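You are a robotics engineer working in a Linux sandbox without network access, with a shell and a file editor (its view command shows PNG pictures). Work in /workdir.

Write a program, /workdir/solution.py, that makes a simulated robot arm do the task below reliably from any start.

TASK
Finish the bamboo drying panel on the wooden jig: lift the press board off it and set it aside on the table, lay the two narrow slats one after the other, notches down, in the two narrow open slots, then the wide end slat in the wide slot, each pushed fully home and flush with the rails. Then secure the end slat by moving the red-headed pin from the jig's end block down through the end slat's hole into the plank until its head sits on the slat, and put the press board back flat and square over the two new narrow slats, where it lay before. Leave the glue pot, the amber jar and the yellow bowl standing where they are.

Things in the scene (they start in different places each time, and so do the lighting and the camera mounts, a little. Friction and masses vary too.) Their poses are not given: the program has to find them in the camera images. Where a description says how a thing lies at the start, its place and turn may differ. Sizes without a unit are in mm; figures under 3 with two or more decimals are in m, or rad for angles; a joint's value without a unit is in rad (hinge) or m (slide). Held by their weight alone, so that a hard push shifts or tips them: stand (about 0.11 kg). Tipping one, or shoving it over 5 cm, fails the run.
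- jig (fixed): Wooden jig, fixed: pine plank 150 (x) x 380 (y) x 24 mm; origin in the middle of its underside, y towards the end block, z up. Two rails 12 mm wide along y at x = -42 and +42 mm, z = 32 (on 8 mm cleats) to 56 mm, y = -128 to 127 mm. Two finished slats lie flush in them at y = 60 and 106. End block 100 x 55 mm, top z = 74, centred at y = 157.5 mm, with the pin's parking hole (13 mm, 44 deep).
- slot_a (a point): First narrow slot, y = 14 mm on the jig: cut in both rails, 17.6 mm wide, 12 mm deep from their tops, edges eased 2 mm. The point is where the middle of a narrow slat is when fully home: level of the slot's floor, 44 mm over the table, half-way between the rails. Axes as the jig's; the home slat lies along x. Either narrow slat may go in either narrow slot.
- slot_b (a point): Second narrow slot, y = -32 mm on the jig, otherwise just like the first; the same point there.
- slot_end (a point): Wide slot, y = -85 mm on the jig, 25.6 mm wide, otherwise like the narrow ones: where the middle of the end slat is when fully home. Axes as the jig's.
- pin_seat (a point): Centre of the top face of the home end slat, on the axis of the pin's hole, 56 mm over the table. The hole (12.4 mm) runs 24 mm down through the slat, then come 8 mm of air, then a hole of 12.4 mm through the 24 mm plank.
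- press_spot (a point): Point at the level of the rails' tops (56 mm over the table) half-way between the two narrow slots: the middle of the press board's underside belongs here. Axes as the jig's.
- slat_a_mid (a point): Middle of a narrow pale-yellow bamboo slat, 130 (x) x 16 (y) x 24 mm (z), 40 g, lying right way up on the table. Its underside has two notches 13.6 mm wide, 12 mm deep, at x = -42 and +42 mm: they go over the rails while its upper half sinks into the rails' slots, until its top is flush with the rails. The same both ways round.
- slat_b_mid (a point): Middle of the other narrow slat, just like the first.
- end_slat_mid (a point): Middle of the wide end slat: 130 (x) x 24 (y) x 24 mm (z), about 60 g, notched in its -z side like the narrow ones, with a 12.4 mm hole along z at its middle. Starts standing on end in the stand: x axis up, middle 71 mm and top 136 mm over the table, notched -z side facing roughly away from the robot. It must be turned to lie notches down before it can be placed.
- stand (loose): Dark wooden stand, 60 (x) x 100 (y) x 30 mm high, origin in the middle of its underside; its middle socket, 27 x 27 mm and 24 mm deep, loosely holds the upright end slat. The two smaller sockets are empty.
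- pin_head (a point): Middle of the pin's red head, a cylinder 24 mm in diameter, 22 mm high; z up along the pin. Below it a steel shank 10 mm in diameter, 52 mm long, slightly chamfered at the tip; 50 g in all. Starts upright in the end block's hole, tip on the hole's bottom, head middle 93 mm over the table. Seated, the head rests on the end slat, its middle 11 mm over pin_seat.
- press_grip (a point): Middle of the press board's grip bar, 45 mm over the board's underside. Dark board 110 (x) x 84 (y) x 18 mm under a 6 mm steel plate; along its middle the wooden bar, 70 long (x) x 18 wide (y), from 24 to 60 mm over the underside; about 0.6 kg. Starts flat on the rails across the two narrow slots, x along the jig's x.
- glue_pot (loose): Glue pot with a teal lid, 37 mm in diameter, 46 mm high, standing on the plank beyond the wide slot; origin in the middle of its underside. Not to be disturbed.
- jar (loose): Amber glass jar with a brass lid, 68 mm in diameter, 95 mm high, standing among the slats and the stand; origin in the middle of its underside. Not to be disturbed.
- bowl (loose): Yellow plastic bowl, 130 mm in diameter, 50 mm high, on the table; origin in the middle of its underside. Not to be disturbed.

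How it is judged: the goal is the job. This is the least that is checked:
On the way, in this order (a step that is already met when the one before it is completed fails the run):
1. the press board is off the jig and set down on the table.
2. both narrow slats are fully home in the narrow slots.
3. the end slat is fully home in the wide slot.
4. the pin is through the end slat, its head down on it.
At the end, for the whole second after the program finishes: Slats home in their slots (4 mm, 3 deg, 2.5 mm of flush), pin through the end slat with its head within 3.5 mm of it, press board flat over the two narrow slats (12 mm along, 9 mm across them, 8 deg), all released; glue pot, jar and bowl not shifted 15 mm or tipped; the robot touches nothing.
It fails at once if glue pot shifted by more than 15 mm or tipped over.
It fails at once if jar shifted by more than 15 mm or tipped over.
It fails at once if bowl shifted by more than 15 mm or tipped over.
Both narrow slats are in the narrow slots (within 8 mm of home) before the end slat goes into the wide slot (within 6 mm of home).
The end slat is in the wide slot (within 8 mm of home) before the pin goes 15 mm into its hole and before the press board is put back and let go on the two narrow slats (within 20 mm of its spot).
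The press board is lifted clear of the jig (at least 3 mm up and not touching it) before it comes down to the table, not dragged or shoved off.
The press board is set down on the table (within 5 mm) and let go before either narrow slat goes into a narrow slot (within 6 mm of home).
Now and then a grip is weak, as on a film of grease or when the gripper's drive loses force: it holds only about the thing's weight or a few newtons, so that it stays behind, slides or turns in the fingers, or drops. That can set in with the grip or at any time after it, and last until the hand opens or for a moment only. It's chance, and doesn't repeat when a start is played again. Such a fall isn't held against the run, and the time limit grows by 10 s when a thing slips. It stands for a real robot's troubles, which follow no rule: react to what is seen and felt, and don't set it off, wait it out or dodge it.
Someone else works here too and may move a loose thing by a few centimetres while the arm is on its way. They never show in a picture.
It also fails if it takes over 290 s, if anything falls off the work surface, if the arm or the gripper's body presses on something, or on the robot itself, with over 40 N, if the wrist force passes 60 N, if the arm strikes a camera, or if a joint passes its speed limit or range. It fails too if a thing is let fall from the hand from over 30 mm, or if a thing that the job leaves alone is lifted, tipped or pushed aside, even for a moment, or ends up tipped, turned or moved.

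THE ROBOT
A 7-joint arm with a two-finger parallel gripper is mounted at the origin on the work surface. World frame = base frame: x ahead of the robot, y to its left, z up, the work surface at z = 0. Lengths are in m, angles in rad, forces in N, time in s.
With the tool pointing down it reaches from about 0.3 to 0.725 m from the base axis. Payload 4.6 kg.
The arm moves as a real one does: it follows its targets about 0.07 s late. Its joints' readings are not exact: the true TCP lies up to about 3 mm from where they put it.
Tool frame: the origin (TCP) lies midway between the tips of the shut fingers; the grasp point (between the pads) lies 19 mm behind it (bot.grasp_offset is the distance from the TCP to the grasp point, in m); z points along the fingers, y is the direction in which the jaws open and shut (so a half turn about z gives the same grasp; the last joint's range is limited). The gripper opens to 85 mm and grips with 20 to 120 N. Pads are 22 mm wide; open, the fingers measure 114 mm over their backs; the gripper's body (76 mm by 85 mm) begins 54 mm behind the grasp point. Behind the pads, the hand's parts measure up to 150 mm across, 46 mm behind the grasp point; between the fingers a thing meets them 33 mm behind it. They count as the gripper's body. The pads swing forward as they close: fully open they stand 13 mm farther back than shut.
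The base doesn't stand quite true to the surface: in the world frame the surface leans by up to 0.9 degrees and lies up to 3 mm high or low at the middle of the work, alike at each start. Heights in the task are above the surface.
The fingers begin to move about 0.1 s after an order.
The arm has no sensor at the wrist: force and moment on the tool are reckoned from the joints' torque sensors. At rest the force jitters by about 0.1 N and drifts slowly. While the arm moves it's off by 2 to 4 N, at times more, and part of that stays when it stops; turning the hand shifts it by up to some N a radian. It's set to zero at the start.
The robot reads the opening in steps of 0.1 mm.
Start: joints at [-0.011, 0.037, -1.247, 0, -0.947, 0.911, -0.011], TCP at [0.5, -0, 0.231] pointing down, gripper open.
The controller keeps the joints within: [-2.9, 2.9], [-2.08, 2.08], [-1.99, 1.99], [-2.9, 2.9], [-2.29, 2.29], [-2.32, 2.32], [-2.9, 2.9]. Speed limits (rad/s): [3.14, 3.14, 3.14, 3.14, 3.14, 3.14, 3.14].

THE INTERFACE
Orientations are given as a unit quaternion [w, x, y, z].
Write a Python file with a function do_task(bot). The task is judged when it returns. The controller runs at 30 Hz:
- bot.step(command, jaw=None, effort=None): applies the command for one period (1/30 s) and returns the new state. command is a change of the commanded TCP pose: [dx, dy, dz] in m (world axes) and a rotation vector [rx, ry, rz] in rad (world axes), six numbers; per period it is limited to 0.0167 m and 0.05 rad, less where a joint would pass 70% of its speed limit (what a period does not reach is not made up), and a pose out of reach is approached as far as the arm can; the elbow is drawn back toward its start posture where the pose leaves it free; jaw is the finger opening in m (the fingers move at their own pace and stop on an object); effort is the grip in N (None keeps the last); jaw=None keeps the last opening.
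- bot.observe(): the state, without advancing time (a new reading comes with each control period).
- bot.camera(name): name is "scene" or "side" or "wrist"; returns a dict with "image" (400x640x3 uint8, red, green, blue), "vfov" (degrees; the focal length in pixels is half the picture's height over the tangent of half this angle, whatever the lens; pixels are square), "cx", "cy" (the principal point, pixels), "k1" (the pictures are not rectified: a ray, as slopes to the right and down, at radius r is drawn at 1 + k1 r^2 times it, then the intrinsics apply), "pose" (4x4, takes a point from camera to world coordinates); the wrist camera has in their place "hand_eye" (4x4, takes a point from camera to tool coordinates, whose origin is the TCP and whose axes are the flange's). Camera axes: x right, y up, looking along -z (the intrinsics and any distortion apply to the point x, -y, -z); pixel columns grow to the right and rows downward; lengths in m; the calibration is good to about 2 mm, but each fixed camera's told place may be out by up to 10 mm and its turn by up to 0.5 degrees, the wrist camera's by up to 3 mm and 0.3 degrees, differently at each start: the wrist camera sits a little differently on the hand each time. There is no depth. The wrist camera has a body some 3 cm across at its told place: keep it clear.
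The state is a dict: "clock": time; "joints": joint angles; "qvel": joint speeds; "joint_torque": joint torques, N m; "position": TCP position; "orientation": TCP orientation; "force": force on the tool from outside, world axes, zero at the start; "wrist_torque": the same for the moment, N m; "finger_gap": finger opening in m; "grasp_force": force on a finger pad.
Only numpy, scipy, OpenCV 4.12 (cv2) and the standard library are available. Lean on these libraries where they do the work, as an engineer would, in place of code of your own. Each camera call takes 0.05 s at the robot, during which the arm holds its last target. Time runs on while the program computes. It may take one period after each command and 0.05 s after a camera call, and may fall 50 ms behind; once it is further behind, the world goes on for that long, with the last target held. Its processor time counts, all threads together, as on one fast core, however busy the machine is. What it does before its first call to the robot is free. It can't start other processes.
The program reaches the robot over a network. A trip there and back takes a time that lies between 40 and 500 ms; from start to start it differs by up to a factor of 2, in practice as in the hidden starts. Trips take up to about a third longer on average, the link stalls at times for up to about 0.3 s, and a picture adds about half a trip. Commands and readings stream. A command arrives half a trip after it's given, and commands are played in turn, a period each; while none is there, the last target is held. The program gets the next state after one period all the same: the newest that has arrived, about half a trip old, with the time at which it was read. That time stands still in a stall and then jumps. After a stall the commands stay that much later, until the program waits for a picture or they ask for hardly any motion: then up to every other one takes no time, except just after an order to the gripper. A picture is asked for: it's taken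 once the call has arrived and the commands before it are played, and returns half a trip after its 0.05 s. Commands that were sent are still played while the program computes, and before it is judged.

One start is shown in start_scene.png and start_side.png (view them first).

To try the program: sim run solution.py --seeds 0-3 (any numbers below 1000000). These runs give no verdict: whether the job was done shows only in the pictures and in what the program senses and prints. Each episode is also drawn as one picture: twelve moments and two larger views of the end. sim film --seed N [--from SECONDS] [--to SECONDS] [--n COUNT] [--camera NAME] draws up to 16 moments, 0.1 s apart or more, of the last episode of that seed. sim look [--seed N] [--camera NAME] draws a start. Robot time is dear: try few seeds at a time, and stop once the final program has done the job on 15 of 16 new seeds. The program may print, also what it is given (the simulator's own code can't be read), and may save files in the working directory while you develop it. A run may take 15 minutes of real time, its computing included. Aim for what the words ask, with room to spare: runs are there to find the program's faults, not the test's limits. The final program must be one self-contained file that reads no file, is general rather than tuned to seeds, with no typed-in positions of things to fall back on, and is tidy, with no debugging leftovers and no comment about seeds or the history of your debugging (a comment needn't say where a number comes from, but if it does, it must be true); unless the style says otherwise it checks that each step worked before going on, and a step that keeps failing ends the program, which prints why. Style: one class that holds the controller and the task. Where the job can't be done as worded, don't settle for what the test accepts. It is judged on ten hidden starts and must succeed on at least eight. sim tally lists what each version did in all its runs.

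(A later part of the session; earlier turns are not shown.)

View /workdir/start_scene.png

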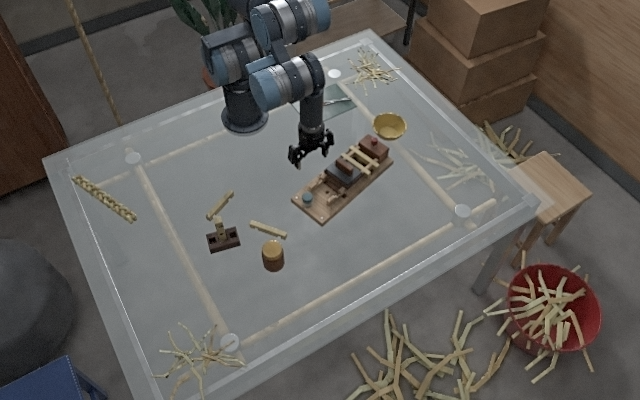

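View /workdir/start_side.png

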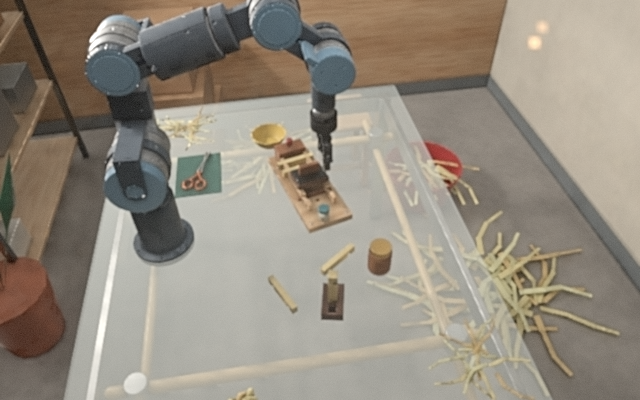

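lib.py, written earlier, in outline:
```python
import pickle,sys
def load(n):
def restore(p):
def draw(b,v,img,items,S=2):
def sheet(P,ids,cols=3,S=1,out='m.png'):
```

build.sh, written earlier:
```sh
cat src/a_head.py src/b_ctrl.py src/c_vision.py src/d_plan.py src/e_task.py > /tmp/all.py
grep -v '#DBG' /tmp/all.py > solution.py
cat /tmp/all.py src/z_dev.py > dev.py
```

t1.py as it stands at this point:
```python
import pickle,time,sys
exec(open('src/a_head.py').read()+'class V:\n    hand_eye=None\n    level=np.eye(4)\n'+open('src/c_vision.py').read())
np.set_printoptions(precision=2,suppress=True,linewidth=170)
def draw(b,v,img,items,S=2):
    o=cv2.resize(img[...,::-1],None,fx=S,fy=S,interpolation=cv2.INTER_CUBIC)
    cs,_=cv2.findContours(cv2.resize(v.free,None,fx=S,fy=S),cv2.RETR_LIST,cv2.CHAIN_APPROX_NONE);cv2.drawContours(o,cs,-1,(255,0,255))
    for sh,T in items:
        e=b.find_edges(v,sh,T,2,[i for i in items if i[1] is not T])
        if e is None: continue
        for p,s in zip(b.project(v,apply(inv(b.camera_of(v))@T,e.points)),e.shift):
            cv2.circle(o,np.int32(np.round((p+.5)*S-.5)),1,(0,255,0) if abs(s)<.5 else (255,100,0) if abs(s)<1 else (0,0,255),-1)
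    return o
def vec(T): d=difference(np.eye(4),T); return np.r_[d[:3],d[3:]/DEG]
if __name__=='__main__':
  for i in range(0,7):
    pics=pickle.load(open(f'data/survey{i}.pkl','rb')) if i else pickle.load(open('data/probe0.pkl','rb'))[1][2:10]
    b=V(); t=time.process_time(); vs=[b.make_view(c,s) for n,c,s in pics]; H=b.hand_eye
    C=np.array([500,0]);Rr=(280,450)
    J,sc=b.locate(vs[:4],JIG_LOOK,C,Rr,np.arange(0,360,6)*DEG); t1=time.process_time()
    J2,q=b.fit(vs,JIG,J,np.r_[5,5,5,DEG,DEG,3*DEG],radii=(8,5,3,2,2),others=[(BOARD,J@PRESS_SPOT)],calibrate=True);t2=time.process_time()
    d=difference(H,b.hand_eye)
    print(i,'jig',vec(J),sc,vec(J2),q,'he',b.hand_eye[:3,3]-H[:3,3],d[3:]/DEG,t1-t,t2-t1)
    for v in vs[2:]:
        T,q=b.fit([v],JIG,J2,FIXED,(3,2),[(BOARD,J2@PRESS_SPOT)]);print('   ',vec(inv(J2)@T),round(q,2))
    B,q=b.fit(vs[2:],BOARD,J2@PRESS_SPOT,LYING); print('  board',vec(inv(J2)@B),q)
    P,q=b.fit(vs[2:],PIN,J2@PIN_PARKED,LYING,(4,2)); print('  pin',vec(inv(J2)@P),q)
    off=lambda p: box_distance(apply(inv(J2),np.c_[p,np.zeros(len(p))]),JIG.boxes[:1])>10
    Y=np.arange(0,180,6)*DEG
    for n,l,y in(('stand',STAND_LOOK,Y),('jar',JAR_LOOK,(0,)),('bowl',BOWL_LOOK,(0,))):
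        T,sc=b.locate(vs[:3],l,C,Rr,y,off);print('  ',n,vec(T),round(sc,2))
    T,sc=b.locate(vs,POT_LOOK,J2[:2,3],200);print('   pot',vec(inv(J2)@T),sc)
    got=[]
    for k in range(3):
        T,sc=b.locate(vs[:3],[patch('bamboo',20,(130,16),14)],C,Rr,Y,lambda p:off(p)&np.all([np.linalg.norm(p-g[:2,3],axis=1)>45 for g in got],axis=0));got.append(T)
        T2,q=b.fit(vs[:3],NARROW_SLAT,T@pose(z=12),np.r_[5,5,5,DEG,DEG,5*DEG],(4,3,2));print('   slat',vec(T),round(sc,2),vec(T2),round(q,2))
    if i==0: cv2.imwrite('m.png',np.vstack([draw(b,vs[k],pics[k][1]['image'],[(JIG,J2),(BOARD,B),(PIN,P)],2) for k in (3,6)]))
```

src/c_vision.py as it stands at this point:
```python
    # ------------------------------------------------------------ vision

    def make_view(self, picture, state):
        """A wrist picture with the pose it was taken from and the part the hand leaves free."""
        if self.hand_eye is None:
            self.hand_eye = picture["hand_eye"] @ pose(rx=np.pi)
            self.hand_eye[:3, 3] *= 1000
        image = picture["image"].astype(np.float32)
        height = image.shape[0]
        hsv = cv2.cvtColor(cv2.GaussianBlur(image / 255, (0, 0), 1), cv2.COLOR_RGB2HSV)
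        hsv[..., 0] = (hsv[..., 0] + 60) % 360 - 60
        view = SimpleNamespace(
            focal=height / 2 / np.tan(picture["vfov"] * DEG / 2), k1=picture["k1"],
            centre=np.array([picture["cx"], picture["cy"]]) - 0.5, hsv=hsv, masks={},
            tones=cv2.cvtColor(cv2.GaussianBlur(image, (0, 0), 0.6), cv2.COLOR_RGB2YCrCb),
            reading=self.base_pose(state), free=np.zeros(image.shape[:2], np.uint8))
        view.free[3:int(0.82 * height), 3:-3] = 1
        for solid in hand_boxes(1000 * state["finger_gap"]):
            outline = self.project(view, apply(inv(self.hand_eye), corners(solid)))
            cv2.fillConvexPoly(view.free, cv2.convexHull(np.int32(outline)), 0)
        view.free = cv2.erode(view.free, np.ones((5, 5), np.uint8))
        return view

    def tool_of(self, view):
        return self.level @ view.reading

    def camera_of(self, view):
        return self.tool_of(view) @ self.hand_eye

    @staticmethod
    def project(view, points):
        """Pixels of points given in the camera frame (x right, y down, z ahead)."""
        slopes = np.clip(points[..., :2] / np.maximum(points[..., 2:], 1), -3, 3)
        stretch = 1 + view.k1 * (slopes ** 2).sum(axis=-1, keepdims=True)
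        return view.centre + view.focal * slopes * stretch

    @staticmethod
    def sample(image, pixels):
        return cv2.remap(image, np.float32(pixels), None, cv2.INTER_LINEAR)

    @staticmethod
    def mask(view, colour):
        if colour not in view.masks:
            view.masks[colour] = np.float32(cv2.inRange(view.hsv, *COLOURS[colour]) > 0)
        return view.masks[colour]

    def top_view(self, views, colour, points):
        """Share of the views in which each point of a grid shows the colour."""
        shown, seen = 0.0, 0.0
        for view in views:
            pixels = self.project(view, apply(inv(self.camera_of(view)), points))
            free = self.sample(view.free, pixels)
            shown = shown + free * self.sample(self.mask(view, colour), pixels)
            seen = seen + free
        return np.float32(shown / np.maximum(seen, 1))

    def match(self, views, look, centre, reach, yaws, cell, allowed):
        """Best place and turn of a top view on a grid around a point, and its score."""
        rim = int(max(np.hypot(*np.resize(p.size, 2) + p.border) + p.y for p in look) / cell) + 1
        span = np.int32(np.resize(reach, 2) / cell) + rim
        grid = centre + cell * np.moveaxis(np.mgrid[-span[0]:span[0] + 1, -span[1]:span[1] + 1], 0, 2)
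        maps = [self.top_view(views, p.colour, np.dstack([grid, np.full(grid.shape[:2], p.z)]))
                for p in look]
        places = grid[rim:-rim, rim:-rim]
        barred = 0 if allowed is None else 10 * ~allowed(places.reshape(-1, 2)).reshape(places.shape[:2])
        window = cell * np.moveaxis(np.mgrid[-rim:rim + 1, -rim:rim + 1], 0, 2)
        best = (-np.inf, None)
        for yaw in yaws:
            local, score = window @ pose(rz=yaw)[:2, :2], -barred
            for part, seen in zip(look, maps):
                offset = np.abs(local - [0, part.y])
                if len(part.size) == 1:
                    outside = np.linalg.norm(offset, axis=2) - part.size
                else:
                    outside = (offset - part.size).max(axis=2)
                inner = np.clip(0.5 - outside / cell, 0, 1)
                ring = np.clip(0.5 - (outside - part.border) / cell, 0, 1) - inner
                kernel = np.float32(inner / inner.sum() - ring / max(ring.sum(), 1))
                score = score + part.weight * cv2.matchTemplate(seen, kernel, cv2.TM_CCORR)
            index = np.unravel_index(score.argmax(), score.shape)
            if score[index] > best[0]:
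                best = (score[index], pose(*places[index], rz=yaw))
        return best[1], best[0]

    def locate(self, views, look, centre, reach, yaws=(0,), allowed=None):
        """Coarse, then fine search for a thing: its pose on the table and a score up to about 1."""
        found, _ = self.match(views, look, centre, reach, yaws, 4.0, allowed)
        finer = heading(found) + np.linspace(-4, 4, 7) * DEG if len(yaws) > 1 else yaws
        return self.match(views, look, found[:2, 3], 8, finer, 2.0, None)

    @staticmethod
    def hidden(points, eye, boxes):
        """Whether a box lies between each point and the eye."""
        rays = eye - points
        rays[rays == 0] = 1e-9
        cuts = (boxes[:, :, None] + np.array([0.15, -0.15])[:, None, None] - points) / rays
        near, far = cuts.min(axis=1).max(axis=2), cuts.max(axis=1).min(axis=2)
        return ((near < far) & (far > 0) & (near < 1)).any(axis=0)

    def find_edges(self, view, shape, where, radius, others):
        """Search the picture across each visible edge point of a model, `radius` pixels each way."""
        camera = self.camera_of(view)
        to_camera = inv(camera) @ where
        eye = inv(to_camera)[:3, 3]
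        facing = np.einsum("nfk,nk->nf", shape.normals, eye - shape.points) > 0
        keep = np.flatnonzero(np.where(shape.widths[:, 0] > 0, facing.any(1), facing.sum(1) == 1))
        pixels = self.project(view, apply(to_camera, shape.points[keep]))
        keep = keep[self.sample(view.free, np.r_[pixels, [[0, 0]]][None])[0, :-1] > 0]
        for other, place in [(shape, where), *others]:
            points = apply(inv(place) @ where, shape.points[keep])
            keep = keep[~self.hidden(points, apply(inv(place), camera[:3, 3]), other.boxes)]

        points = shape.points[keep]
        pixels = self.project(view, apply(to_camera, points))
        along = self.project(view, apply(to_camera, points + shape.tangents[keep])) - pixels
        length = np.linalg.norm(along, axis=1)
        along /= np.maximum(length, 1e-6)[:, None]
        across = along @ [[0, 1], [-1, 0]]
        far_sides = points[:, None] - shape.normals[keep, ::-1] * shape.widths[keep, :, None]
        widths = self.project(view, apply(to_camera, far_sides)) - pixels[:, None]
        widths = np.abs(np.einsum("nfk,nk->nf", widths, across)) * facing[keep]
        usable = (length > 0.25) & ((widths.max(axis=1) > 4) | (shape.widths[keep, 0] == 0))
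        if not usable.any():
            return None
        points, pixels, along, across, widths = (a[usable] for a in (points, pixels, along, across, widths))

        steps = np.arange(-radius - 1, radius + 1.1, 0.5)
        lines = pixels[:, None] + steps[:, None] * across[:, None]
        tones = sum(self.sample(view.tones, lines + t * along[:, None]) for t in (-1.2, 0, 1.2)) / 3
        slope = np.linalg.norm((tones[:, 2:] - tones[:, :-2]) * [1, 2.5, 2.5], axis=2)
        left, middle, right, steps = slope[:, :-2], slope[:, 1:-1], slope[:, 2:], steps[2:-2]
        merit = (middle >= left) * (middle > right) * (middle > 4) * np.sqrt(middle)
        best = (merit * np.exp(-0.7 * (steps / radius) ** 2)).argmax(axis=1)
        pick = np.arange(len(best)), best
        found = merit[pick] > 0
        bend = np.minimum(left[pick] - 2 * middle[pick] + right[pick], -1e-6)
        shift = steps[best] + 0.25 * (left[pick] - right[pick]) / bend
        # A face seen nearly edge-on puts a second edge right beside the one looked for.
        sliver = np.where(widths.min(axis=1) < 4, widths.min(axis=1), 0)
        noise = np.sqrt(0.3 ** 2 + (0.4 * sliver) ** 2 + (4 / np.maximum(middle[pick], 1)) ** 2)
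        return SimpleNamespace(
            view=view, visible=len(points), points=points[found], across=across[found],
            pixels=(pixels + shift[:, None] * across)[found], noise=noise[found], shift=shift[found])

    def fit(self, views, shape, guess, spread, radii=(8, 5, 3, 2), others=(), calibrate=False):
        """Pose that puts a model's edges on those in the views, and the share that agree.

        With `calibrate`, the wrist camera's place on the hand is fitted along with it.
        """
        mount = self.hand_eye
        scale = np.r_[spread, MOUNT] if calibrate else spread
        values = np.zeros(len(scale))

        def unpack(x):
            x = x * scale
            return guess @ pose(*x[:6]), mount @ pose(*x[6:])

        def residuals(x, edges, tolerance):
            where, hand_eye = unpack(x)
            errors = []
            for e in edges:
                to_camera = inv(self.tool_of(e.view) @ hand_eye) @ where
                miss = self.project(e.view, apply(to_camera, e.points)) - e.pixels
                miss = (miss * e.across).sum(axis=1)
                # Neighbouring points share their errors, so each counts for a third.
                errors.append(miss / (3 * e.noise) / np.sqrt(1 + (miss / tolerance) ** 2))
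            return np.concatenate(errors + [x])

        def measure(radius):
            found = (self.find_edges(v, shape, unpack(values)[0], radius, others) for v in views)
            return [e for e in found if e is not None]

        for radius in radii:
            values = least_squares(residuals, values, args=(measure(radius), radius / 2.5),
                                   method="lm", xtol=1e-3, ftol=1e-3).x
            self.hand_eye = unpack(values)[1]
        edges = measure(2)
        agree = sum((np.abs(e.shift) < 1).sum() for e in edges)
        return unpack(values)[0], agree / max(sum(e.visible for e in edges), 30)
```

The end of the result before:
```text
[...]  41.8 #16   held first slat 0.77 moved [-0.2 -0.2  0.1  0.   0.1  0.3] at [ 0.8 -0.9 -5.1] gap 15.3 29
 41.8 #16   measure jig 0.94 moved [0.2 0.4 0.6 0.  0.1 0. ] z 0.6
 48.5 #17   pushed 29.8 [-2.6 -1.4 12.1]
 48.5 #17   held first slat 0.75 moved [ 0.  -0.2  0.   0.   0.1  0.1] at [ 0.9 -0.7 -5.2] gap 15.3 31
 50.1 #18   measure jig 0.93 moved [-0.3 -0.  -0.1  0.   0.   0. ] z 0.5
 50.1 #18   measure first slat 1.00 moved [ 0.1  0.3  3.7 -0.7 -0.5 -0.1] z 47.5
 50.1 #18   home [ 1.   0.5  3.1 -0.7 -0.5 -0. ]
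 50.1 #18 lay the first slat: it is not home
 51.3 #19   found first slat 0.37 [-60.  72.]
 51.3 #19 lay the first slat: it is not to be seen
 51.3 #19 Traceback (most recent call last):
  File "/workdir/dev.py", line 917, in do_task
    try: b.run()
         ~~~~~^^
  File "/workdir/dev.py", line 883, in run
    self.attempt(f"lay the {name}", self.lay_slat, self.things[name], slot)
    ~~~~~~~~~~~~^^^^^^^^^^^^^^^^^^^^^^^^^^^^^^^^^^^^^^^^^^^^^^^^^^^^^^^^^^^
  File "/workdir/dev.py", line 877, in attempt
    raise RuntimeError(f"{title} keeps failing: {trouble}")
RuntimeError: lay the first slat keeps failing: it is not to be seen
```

```bash
cd /workdir; python3 lib.py 54c2 t 27.6 28.9; echo; python3 lib.py 54c2 t 42 47.3 | awk 'NR%4==0';  python3 lib.py 54c2 t 47.3 49.5; python3 lib.py 54c2 2 16 17 18 19
```

View /workdir/m.png

```text
27.64 cmd 28.45 z 29.69 [-0.9  0.2 -3.3] 16.9 69 
27.67 cmd 28.41 z 29.66 [-1.   0.2 -2.2] 16.9 69 
27.70 cmd 28.37 z 29.56 [-1.1  0.5 -0.6] 16.9 69 
27.73 cmd 28.33 z 29.48 [-1.7  0.5  1.1] 16.9 70 
27.77 cmd 28.24 z 29.37 [-2.5  0.5  4.3] 16.9 70 
27.81 cmd 28.16 z 29.36 [-2.7  0.1  5.3] 16.9 70 
27.82 cmd 28.05 z 29.36 [-2.7  0.2  5.1] 16.9 70 
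27.85 cmd 29.63 z 29.34 [-3.2  0.5  6.1] 16.9 70 {'jaw': 0.055, 'effort': None}
27.91 cmd 29.63 z 29.33 [-3.1  0.5  6.8] 16.9 70 
27.94 cmd 29.63 z 29.33 [-3.5  0.4  7.7] 16.9 70 
27.98 cmd 29.63 z 29.31 [-4.2  0.2  8.7] 16.9 71 
28.00 cmd 29.63 z 29.31 [-4.   0.1  9.8] 16.9 71 
28.05 cmd 29.63 z 29.32 [-2.6 -0.3  6.4] 16.9 70 
28.08 cmd 29.63 z 29.34 [-0.8  0.   4.8] 16.9 70 
28.11 cmd 29.63 z 29.34 [-0.7  0.4  4.9] 16.9 70 
28.14 cmd 29.63 z 29.29 [-1.6  0.2 -1.1] 19.3 0 
28.16 cmd 29.63 z 29.31 [-1.   0.1 -0.2] 21.6 0 
28.19 cmd 29.63 z 29.27 [-1.3 -0.2 -0.9] 26.5 0 
28.22 cmd 29.63 z 29.24 [-1.7 -0.1 -1.1] 30.2 0 
28.26 cmd 29.63 z 29.23 [-1.4  0.1 -1.1] 36.5 0 
28.29 cmd 29.63 z 29.23 [-1.1  0.3 -0.5] 41.4 0 
28.32 cmd 29.63 z 29.23 [-0.9 -0.3 -0.3] 46.4 0 
28.38 cmd 29.63 z 29.23 [-0.4 -0.1 -0.4] 53.6 0 
28.41 cmd 29.63 z 29.28 [-0.3 -0.  -0.6] 54.8 0 
28.42 cmd 29.63 z 29.29 [-0.7  0.2 -0.4] 54.9 0 
28.42 cmd 29.86 z 29.29 [-0.7  0.2 -0.4] 54.9 0 
28.42 cmd 30.55 z 29.29 [-0.7  0.2 -0.4] 54.9 0 
28.42 cmd 31.94 z 29.29 [-0.7  0.2 -0.4] 54.9 0 
28.42 cmd 34.24 z 29.29 [-0.7  0.2 -0.4] 54.9 0 
28.42 cmd 37.70 z 29.29 [-0.7  0.2 -0.4] 54.9 0 
28.42 cmd 42.54 z 29.29 [-0.7  0.2 -0.4] 54.9 0 
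28.66 cmd 48.53 z 29.61 [ 0.6 -0.  -0.9] 54.9 0 
28.70 cmd 55.27 z 29.64 [ 0.5  0.2 -1. ] 54.9 0 
28.73 cmd 62.29 z 29.65 [ 0.6  0.4 -1.1] 54.9 0 
28.78 cmd 69.13 z 29.68 [ 0.5  0.5 -0.8] 54.9 0 
28.80 cmd 75.34 z 29.70 [ 0.6  0.6 -1. ] 54.9 0 
28.83 cmd 80.44 z 29.83 [ 0.1  0.9 -1.7] 54.9 0 
28.88 cmd 84.22 z 30.45 [-0.4  0.4 -1.2] 54.9 0 
28.90 cmd 86.79 z 31.33 [ 0.1 -0.8 -0.8] 54.9 0 
28.90 cmd 88.38 z 31.33 [ 0.1 -0.8 -0.8] 54.9 0 

42.10 cmd 66.79 z 68.10 [ 1.6 -0.1 -1.9] 15.3 29 
42.20 cmd 66.79 z 66.70 [ 0.9  0.5 -2.5] 15.3 29 
42.38 cmd 66.56 z 66.64 [ 1.  -0.3 -1.7] 15.3 29 
42.52 cmd 65.65 z 66.64 [ 0.9  0.  -1.6] 15.3 29 
42.63 cmd 65.10 z 66.13 [ 0.8 -0.1 -1.6] 15.3 29 
42.78 cmd 64.23 z 65.11 [ 2.   0.6 -1.6] 15.3 29 
42.89 cmd 63.51 z 64.68 [ 1.7  0.5 -1.1] 15.3 29 
43.05 cmd 62.83 z 63.60 [ 0.9  0.2 -1. ] 15.3 29 
43.17 cmd 61.92 z 63.12 [ 1.2 -0.3 -0.5] 15.3 29 
43.30 cmd 61.45 z 62.40 [ 1.1  1.  -0.1] 15.3 29 
43.42 cmd 60.56 z 61.63 [ 0.   1.5 -1.1] 15.3 29 
43.57 cmd 59.86 z 60.85 [-0.4  0.9 -0.9] 15.3 29 
43.70 cmd 59.15 z 60.21 [-0.8  1.4 -0.5] 15.3 29 
43.83 cmd 58.41 z 59.49 [-0.5  1.2 -0.6] 15.3 29 
43.88 cmd 57.77 z 59.22 [-0.3  0.8 -1.1] 15.3 29 
44.09 cmd 57.31 z 58.28 [ 0.4 -1.  -0.9] 15.3 29 
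44.24 cmd 56.70 z 57.75 [-0.  -0.9 -0.7] 15.3 29 
44.38 cmd 55.99 z 56.93 [-0.8 -0.8 -1.4] 15.3 29 
44.49 cmd 55.07 z 56.25 [-0.2 -0.4 -1.8] 15.3 29 
44.64 cmd 54.58 z 55.44 [-0.8 -0.5 -0.7] 15.3 29 
44.77 cmd 53.73 z 54.68 [-1.1  0.  -1.2] 15.3 29 
44.91 cmd 53.00 z 53.95 [ 0.1 -0.  -1.3] 15.3 29 
45.02 cmd 52.25 z 53.41 [ 0.4 -0.4 -1.5] 15.3 29 
45.17 cmd 51.52 z 52.56 [ 0.1 -1.6 -1.7] 15.3 29 
45.30 cmd 50.83 z 51.82 [-0.1 -0.9 -2.1] 15.3 29 
45.44 cmd 50.12 z 51.09 [-0.1 -1.2 -1.7] 15.3 29 
45.56 cmd 49.21 z 50.36 [-0.3 -1.1 -1.3] 15.3 29 
45.71 cmd 48.91 z 49.58 [-0.4 -0.1 -0.4] 15.3 29 
45.84 cmd 47.99 z 49.12 [-0.5  0.3 -0.3] 15.3 29 
45.98 cmd 47.32 z 48.36 [-0.1  0.7 -1.5] 15.3 29 
46.10 cmd 46.53 z 47.69 [-0.3  0.4 -0.1] 15.3 29 
46.23 cmd 45.85 z 46.97 [-0.4  0.1 -0.4] 15.3 29 
46.38 cmd 45.21 z 45.97 [-0.5 -0.5 -0.5] 15.3 29 
46.50 cmd 44.30 z 45.38 [-1.5 -0.6 -1.7] 15.3 29 
46.62 cmd 43.58 z 44.72 [ 0.1 -0.7 -0.4] 15.3 29 
46.77 cmd 42.90 z 43.92 [ 0.5 -0.6 -0.8] 15.3 29 
46.92 cmd 42.04 z 43.00 [ 0.7  0.1 -0.3] 15.3 29 
47.02 cmd 41.27 z 42.36 [ 0.9  0.6 -0.8] 15.3 29 
47.17 cmd 40.49 z 41.58 [0.3 1.5 0.4] 15.3 29 
47.30 cmd 39.67 z 40.83 [-0.7  1.7  0.3] 15.3 29 
47.30 cmd 39.67 z 40.83 [-0.7  1.7  0.3] 15.3 29 
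47.33 cmd 39.54 z 40.64 [-0.4  1.3  1. ] 15.3 29 
47.37 cmd 39.38 z 40.45 [-0.4  0.9  0.4] 15.3 29 
47.41 cmd 39.19 z 40.22 [-0.3  0.7  0.3] 15.3 29 
47.44 cmd 39.00 z 40.02 [-0.1  0.9  0.1] 15.3 29 
47.48 cmd 38.77 z 39.80 [-0.6 -0.  -0.2] 15.3 29 
47.49 cmd 38.57 z 39.70 [ 0.1 -0.  -0.5] 15.3 29 
47.52 cmd 38.35 z 39.51 [ 0.4  0.6 -1.3] 15.3 29 
47.58 cmd 38.24 z 39.21 [ 0.1  0.5 -0.6] 15.3 29 
47.59 cmd 38.05 z 39.17 [ 0.3  0.6 -0.9] 15.3 29 
47.62 cmd 37.82 z 38.99 [ 0.3  0.2 -1. ] 15.3 29 
47.67 cmd 37.72 z 38.68 [ 0.  -0.3  0.1] 15.3 29 
47.70 cmd 37.54 z 38.54 [-0.6 -0.6  0.4] 15.3 29 
47.73 cmd 37.31 z 38.35 [-1.1 -0.5 -0.1] 15.3 29 
47.77 cmd 37.08 z 38.15 [-1.2 -0.5 -0.5] 15.3 29 
47.81 cmd 36.90 z 37.98 [-0.2 -0.9 -0.4] 15.3 29 
47.84 cmd 36.70 z 37.80 [-0.2 -0.   0.1] 15.3 29 
47.87 cmd 36.53 z 37.68 [ 0.1 -0.1  0.4] 15.3 29 
47.90 cmd 36.35 z 37.51 [0.7 0.1 0.4] 15.3 29 
47.95 cmd 36.23 z 37.21 [ 1.   0.5 -0.3] 15.3 29 
47.98 cmd 36.06 z 37.05 [1.  0.5 0.4] 15.3 29 
48.01 cmd 35.83 z 37.02 [-0.5 -0.4  8.2] 15.3 30 
48.05 cmd 35.60 z 37.01 [-1.  -0.9 10.4] 15.3 31 
48.08 cmd 35.57 z 37.00 [-2.1 -1.1 13.1] 15.3 31 
48.11 cmd 37.16 z 36.98 [-3.2 -1.5 16.7] 15.3 31 
48.14 cmd 37.16 z 36.97 [-4.6 -1.9 19.7] 15.3 32 
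48.16 cmd 37.16 z 36.96 [-4.8 -2.2 20.9] 15.3 32 
48.19 cmd 37.16 z 36.95 [-5.2 -2.3 23.5] 15.3 32 
48.23 cmd 37.16 z 36.95 [-5.4 -2.4 23.3] 15.3 32 
48.58 cmd 37.00 z 37.00 [-2.4 -1.6 12. ] 15.3 31 {'jaw': 0.029255, 'effort': None}
48.61 cmd 37.00 z 37.00 [-2.5 -1.4 12. ] 15.3 31 
48.64 cmd 37.00 z 37.00 [-2.5 -1.3 11.9] 15.3 31 
48.67 cmd 37.00 z 37.00 [-2.3 -1.5 12.1] 15.3 31 
48.71 cmd 37.00 z 37.00 [-2.5 -1.5 12.2] 15.3 31 
48.74 cmd 37.00 z 37.00 [-2.4 -1.3 12. ] 15.3 31 
48.76 cmd 37.00 z 37.00 [-2.3 -1.4 12. ] 15.3 31 
48.79 cmd 37.00 z 37.00 [-2.5 -1.3 11.9] 15.3 31 
48.83 cmd 37.00 z 36.95 [0.  0.1 0.7] 18.9 0 
48.88 cmd 37.00 z 36.95 [-0.3  0.3  0.7] 24.8 0 
48.91 cmd 37.00 z 36.95 [-0.2  0.   0.5] 28.6 0 
48.94 cmd 37.00 z 36.95 [-0.2  0.   0.4] 29.2 0 
48.97 cmd 37.14 z 36.95 [-0.4  0.2  0.3] 29.3 0 
49.00 cmd 37.55 z 36.95 [-0.2  0.1  0.4] 29.3 0 
49.02 cmd 38.38 z 36.95 [-0.3  0.2  0.6] 29.3 0 
49.05 cmd 39.77 z 36.95 [-0.2  0.3  0.4] 29.3 0 
49.12 cmd 41.85 z 36.95 [-0.3  0.1  0.8] 29.3 0 
49.13 cmd 44.75 z 36.95 [-0.4  0.1  0.9] 29.3 0 
49.17 cmd 48.36 z 36.95 [-0.6  0.3  0.8] 29.3 0 
49.21 cmd 52.51 z 37.01 [0.1 0.4 0.3] 29.3 0 
49.23 cmd 57.08 z 37.34 [ 0.2  1.2 -0.4] 29.3 0 
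49.23 cmd 61.93 z 37.34 [ 0.2  1.2 -0.4] 29.3 0 
49.27 cmd 66.92 z 38.41 [ 0.1  0.4 -1.6] 29.3 0 
49.34 cmd 71.91 z 43.89 [ 0.6  0.3 -1.9] 29.3 0 
49.38 cmd 76.76 z 47.64 [ 1.4  0.  -3.8] 29.3 0 
49.42 cmd 81.34 z 53.18 [ 0.1 -1.4 -1.6] 29.3 0 
49.45 cmd 85.51 z 58.08 [ 0.7  1.  -2.2] 29.3 0 
49.48 cmd 89.12 z 63.20 [ 0.3 -0.2 -2. ] 29.3 0
```

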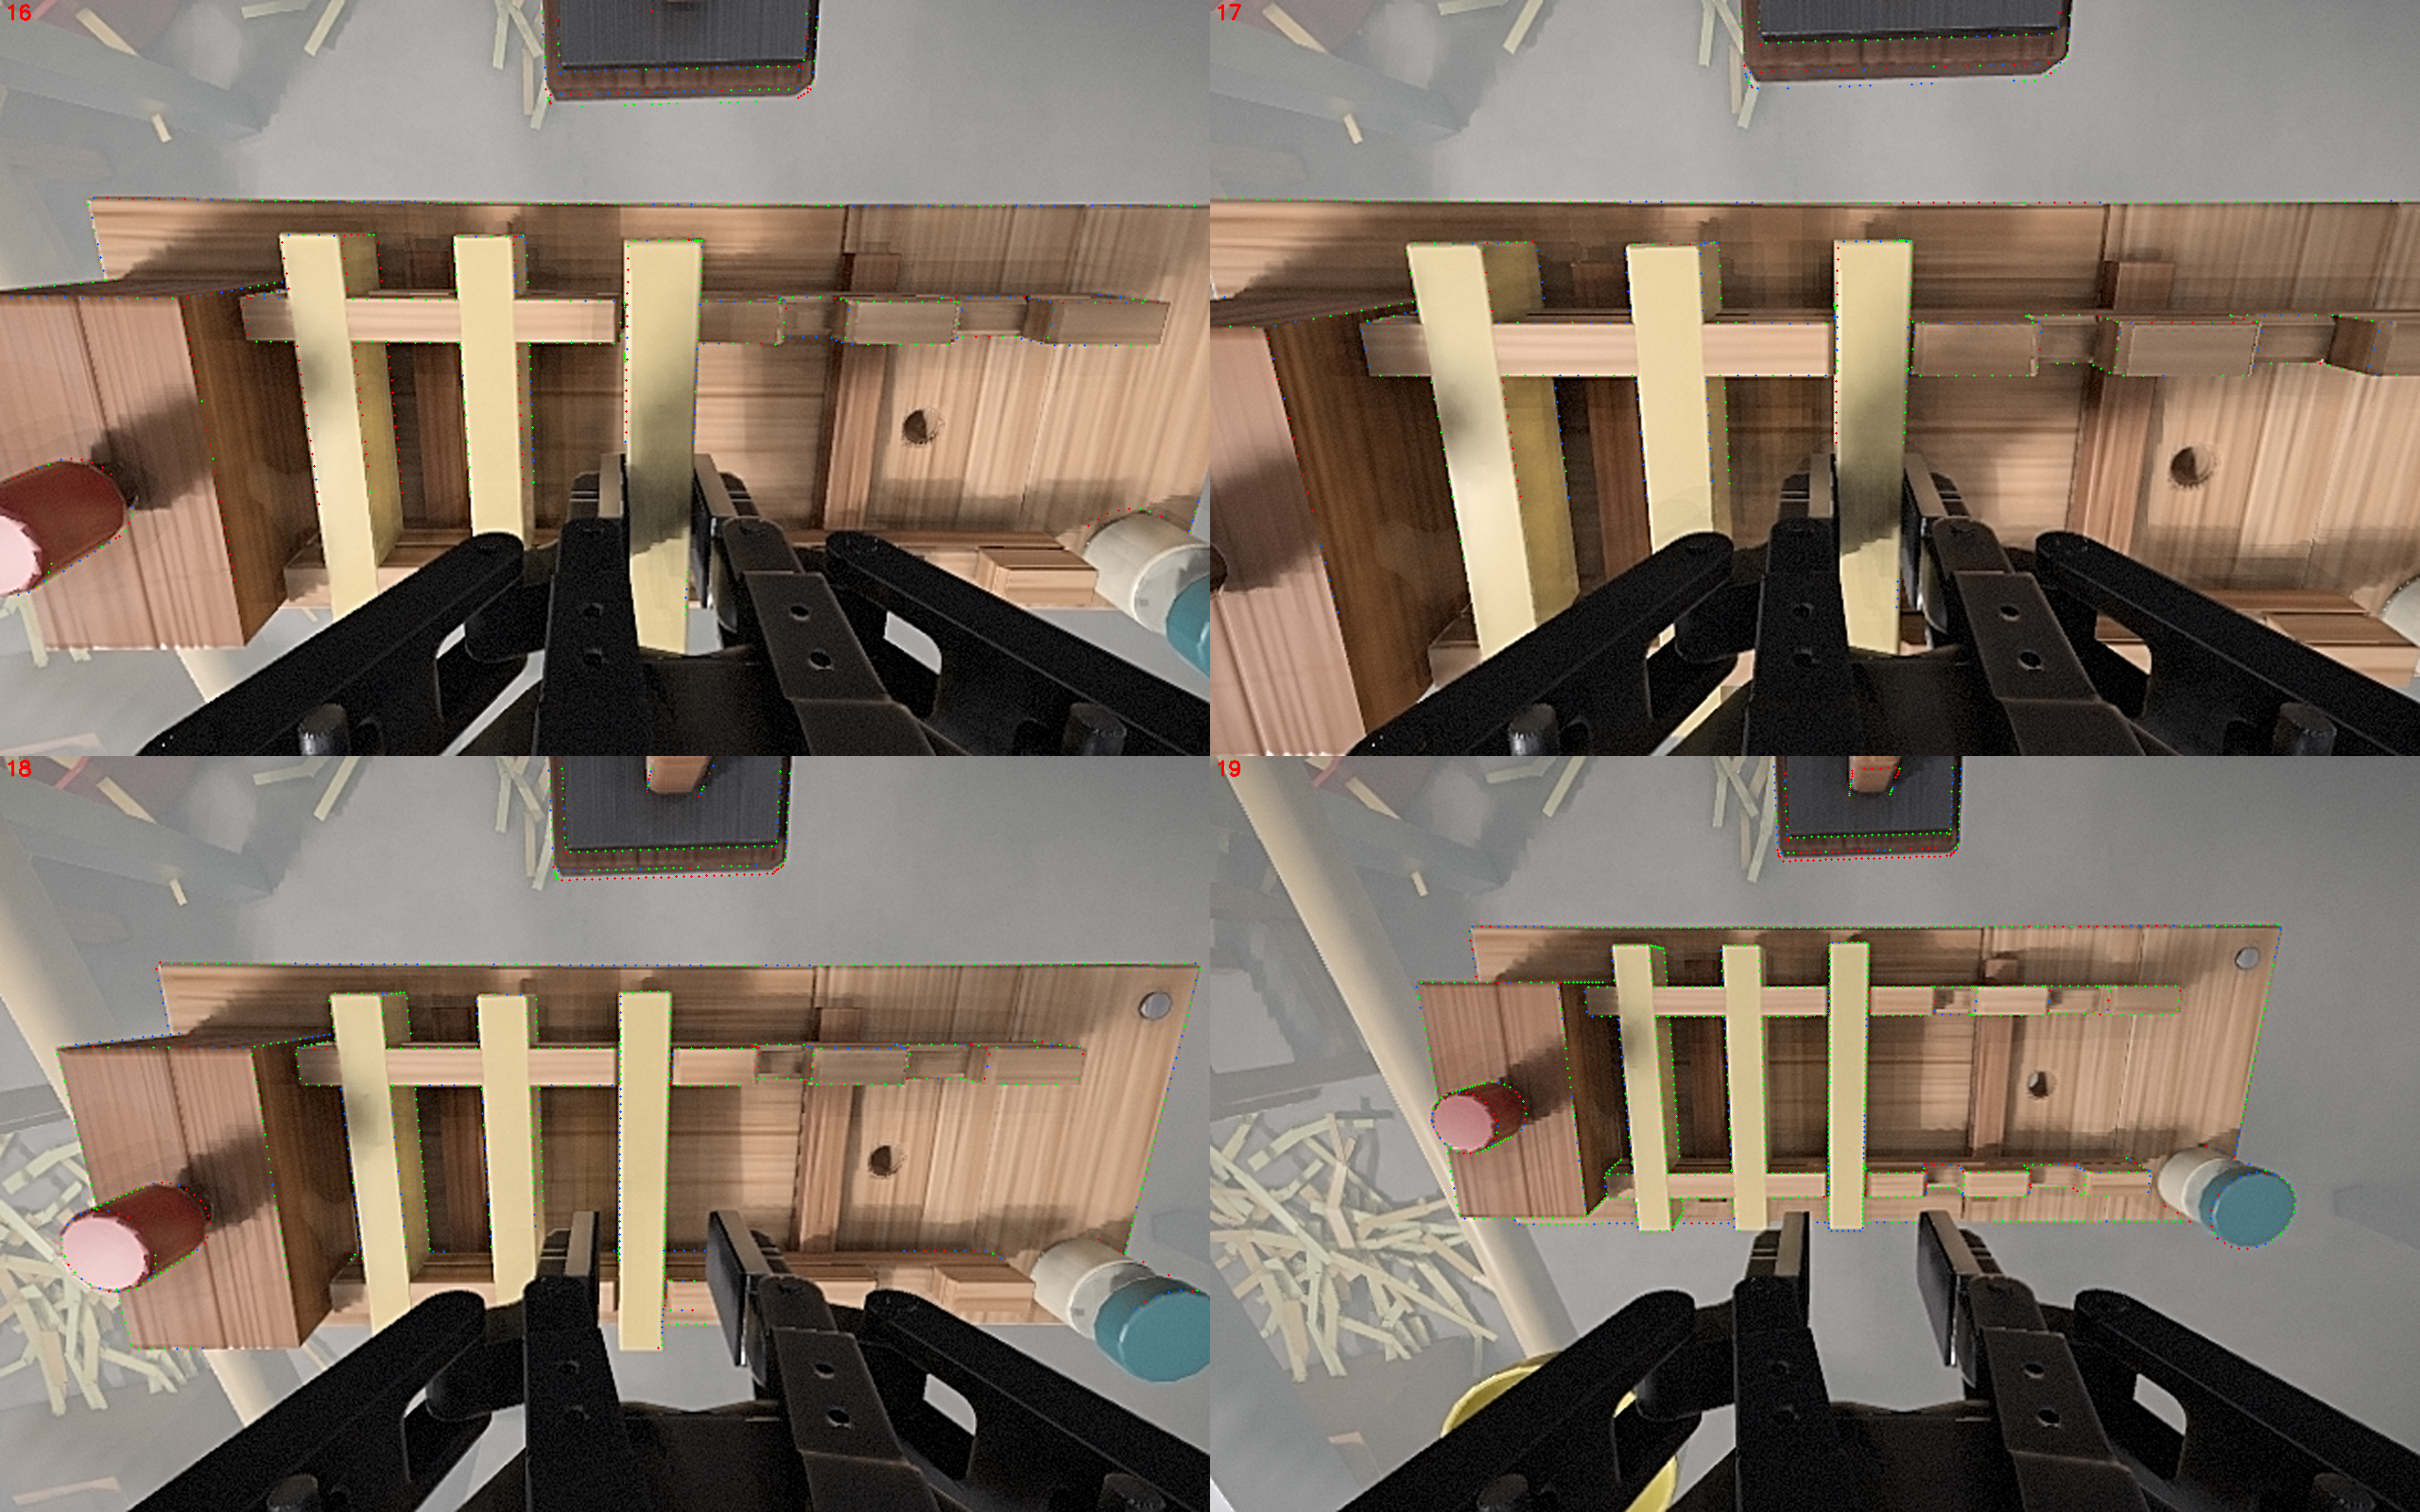

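```bash
cd /workdir; cat > t3.py <<'E'
from lib import *
L,P=load('54c2')
for g in (1,1.5,2.2,3):
  for i in (12,13,15,16,17,18,19):
    b,v=restore(P[i]); im=255*(P[i]['c']['image'].astype(np.float32)/255)**g
    v.tones=cv2.cvtColor(cv2.GaussianBlur(im,(0,0),.6),cv2.COLOR_RGB2YCrCb)
    s=b.things['first slat']
    if b.held:s.pose=b.tool_of(v)@b.in_hand
    J,q=b.fit([v],JIG,b.jig,FIXED,(3,2),b.others(b.things['jig']))
    T,q2=b.fit([v],s.shape,s.pose,LOOSE/3,(3,2))
    print(g,i,round(q,2),round(q2,2),vec(inv(J@NARROW_SLOTS[0])@T) if i>15 else T[2,3].round(1),vec(inv(b.tool_of(v))@T)[:3] if b.held else '')
E
python3 t3.py
```

```text
1 12 1.0 0.96 9.4 
1 13 0.0 1.0 8.4 
1 15 0.0 0.88 25.4 [ 1.6 -0.8 -7.8]
1 16 0.94 0.93 [ 0.1 -0.3 35.  -1.5 -2.2  0.7] [ 1.6 -1.  -8.5]
1 17 0.87 0.88 [ 1.6  0.2  2.3 -2.8 -2.2  0.4] [ 1.7 -0.7 -8.5]
1 18 0.94 1.0 [ 1.   0.4  3.8 -1.3 -0.4 -0. ] 
1 19 0.92 1.0 [ 1.   0.4  3.5 -1.6 -2.9  0.1] 
1.5 12 1.0 0.95 9.1 
1.5 13 0.0 0.99 8.7 
1.5 15 0.0 0.85 25.6 [ 1.5 -0.9 -8. ]
1.5 16 0.92 0.89 [ 0.1 -0.3 34.7 -1.5 -2.2  0.7] [ 1.5 -1.  -8.1]
1.5 17 0.88 0.9 [ 1.4  0.2  2.  -2.7 -1.9  0.4] [ 1.6 -0.7 -8.2]
1.5 18 0.92 1.0 [ 0.8  0.4  3.2 -1.2  0.3 -0.1] 
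1.5 19 0.92 1.0 [ 1.   0.4  3.  -1.6 -2.5  0.1] 
2.2 12 1.0 0.95 8.9 
2.2 13 0.0 0.96 8.8 
2.2 15 0.0 0.88 23.8 [ 1.4 -1.3 -6.2]
2.2 16 0.91 0.91 [-0.1 -0.4 34.2 -1.6 -1.9  0.6] [ 1.3 -1.  -7.7]
2.2 17 0.85 0.9 [ 1.2  0.2  1.6 -2.7 -1.4  0.3] [ 1.3 -0.7 -7.9]
2.2 18 0.92 1.0 [ 0.7  0.4  2.3 -0.9  0.7 -0.1] 
2.2 19 0.91 1.0 [ 0.8  0.3  1.9 -1.6 -1.6  0.1] 
3 12 1.0 0.95 8.7 
3 13 0.0 0.98 8.0 
3 15 0.0 0.89 23.4 [ 1.4 -1.3 -5.8]
3 16 0.9 0.76 [-0.3 -0.4 33.  -1.8 -1.6  0.6] [ 1.2 -1.  -6.5]
3 17 0.83 0.94 [ 0.7  0.1  0.2 -2.1  0.2  0.1] [ 0.8 -0.7 -6.5]
3 18 0.88 1.0 [ 0.4  0.4  1.3 -0.4  1.5 -0.1] 
3 19 0.89 1.0 [ 0.7  0.4  1.  -1.6 -0.9  0.1]
```

```bash
cd /workdir; python3 - <<'E'
s=open('src/c_vision.py').read()
s=s.replace("""        slope = np.linalg.norm((tones[:, 2:] - tones[:, :-2]) * [1, 2.5, 2.5], axis=2)
""","""        change = (tones[:, 2:] - tones[:, :-2]) * [1, 2.5, 2.5]
        slope = np.linalg.norm(change, axis=2)
""")
s=s.replace("""        # A face seen""","""        # Light bleeds over an edge, so that it shows a little into its darker side.
        shift += BLEED * np.clip(change[:, 1:-1, 0][pick] / 60, -1, 1)
        # A face seen""")
open('src/c_vision.py','w').write(s)
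s=open('src/a_head.py').read()
s=s.replace("RATE = 30\n","RATE = 30\nBLEED = 0.2\n")
open('src/a_head.py','w').write(s)
E
sh build.sh; cat > t3.py <<'E'
from lib import *
import lib
L,P=load('54c2')
for g in (0,.15,.25,.35):
  lib.BLEED=g
  for i in (12,13,16,17,18,19):
    b,v=restore(P[i])
    s=b.things['first slat']
    if b.held:s.pose=b.tool_of(v)@b.in_hand
    J,q=b.fit([v],JIG,b.jig,FIXED,(3,2),b.others(b.things['jig']))
    T,q2=b.fit([v],s.shape,s.pose,LOOSE/3*[1,1,1,.1,1,1],(3,2))
    E=b.find_edges(v,JIG,J,2,b.others(b.things['jig']))
    print(g,i,round(q,2),E and np.median(np.abs(E.shift)).round(3),round(q2,2),vec(inv(J@NARROW_SLOTS[0])@T) if i>15 else T[2,3].round(1),vec(inv(b.tool_of(v))@T)[:3] if b.held else '')
E
python3 t3.py
```

```text
0 12 1.0 0.129 1.0 9.3 
0 13 0.0 None 1.0 8.2 
0 16 0.94 0.273 0.92 [ 0.2 -0.4 33.1 -0.1 -2.7  0.8] [ 1.7 -0.9 -6.5]
0 17 0.87 0.346 0.63 [ 1.4  0.4  0.2 -0.1 -1.6  0.3] [ 1.5 -0.9 -6.4]
0 18 0.94 0.246 1.0 [ 1.   0.7  3.8 -0.  -0.2 -0. ] 
0 19 0.92 0.26 1.0 [ 1.   0.5  3.6 -0.7 -2.9  0.1] 
0.15 12 1.0 0.064 1.0 8.9 
0.15 13 0.0 None 1.0 8.1 
0.15 16 0.92 0.301 0.97 [ 0.1 -0.5 32.7 -0.1 -2.5  0.8] [ 1.6 -0.9 -6.2]
0.15 17 0.82 0.312 0.73 [ 1.2  0.3 -0.3 -0.  -1.2  0.3] [ 1.4 -0.9 -5.9]
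0.15 18 0.93 0.227 1.0 [ 0.8  0.6  2.4 -0.  -0.  -0.1] 
0.15 19 0.93 0.288 1.0 [ 0.8  0.5  2.2 -0.8 -2.1  0.1] 
0.25 12 1.0 0.076 1.0 8.7 
0.25 13 0.0 None 1.0 8.0 
0.25 16 0.91 0.304 0.97 [-0.  -0.5 32.3 -0.1 -2.1  0.7] [ 1.5 -0.9 -5.9]
0.25 17 0.79 0.323 0.67 [ 1.1  0.1 -0.6 -0.  -1.   0.3] [ 1.3 -0.8 -5.6]
0.25 18 0.91 0.247 1.0 [ 0.7  0.4  1.3  0.   0.1 -0.1] 
0.25 19 0.93 0.311 1.0 [ 0.7  0.5  1.2 -0.8 -1.4  0.1] 
0.35 12 1.0 0.079 1.0 8.5 
0.35 13 0.0 None 1.0 8.0 
0.35 16 0.89 0.311 0.94 [-0.2 -0.5 32.  -0.1 -1.8  0.6] [ 1.3 -0.9 -5.6]
0.35 17 0.78 0.321 0.67 [ 1.  -0.  -1.  -0.  -0.7  0.3] [ 1.1 -0.7 -5.2]
0.35 18 0.88 0.285 1.0 [ 0.6  0.3  0.1  0.   0.3 -0.1] 
0.35 19 0.92 0.365 1.0 [ 0.7  0.5  0.3 -0.8 -0.7  0.1]
```

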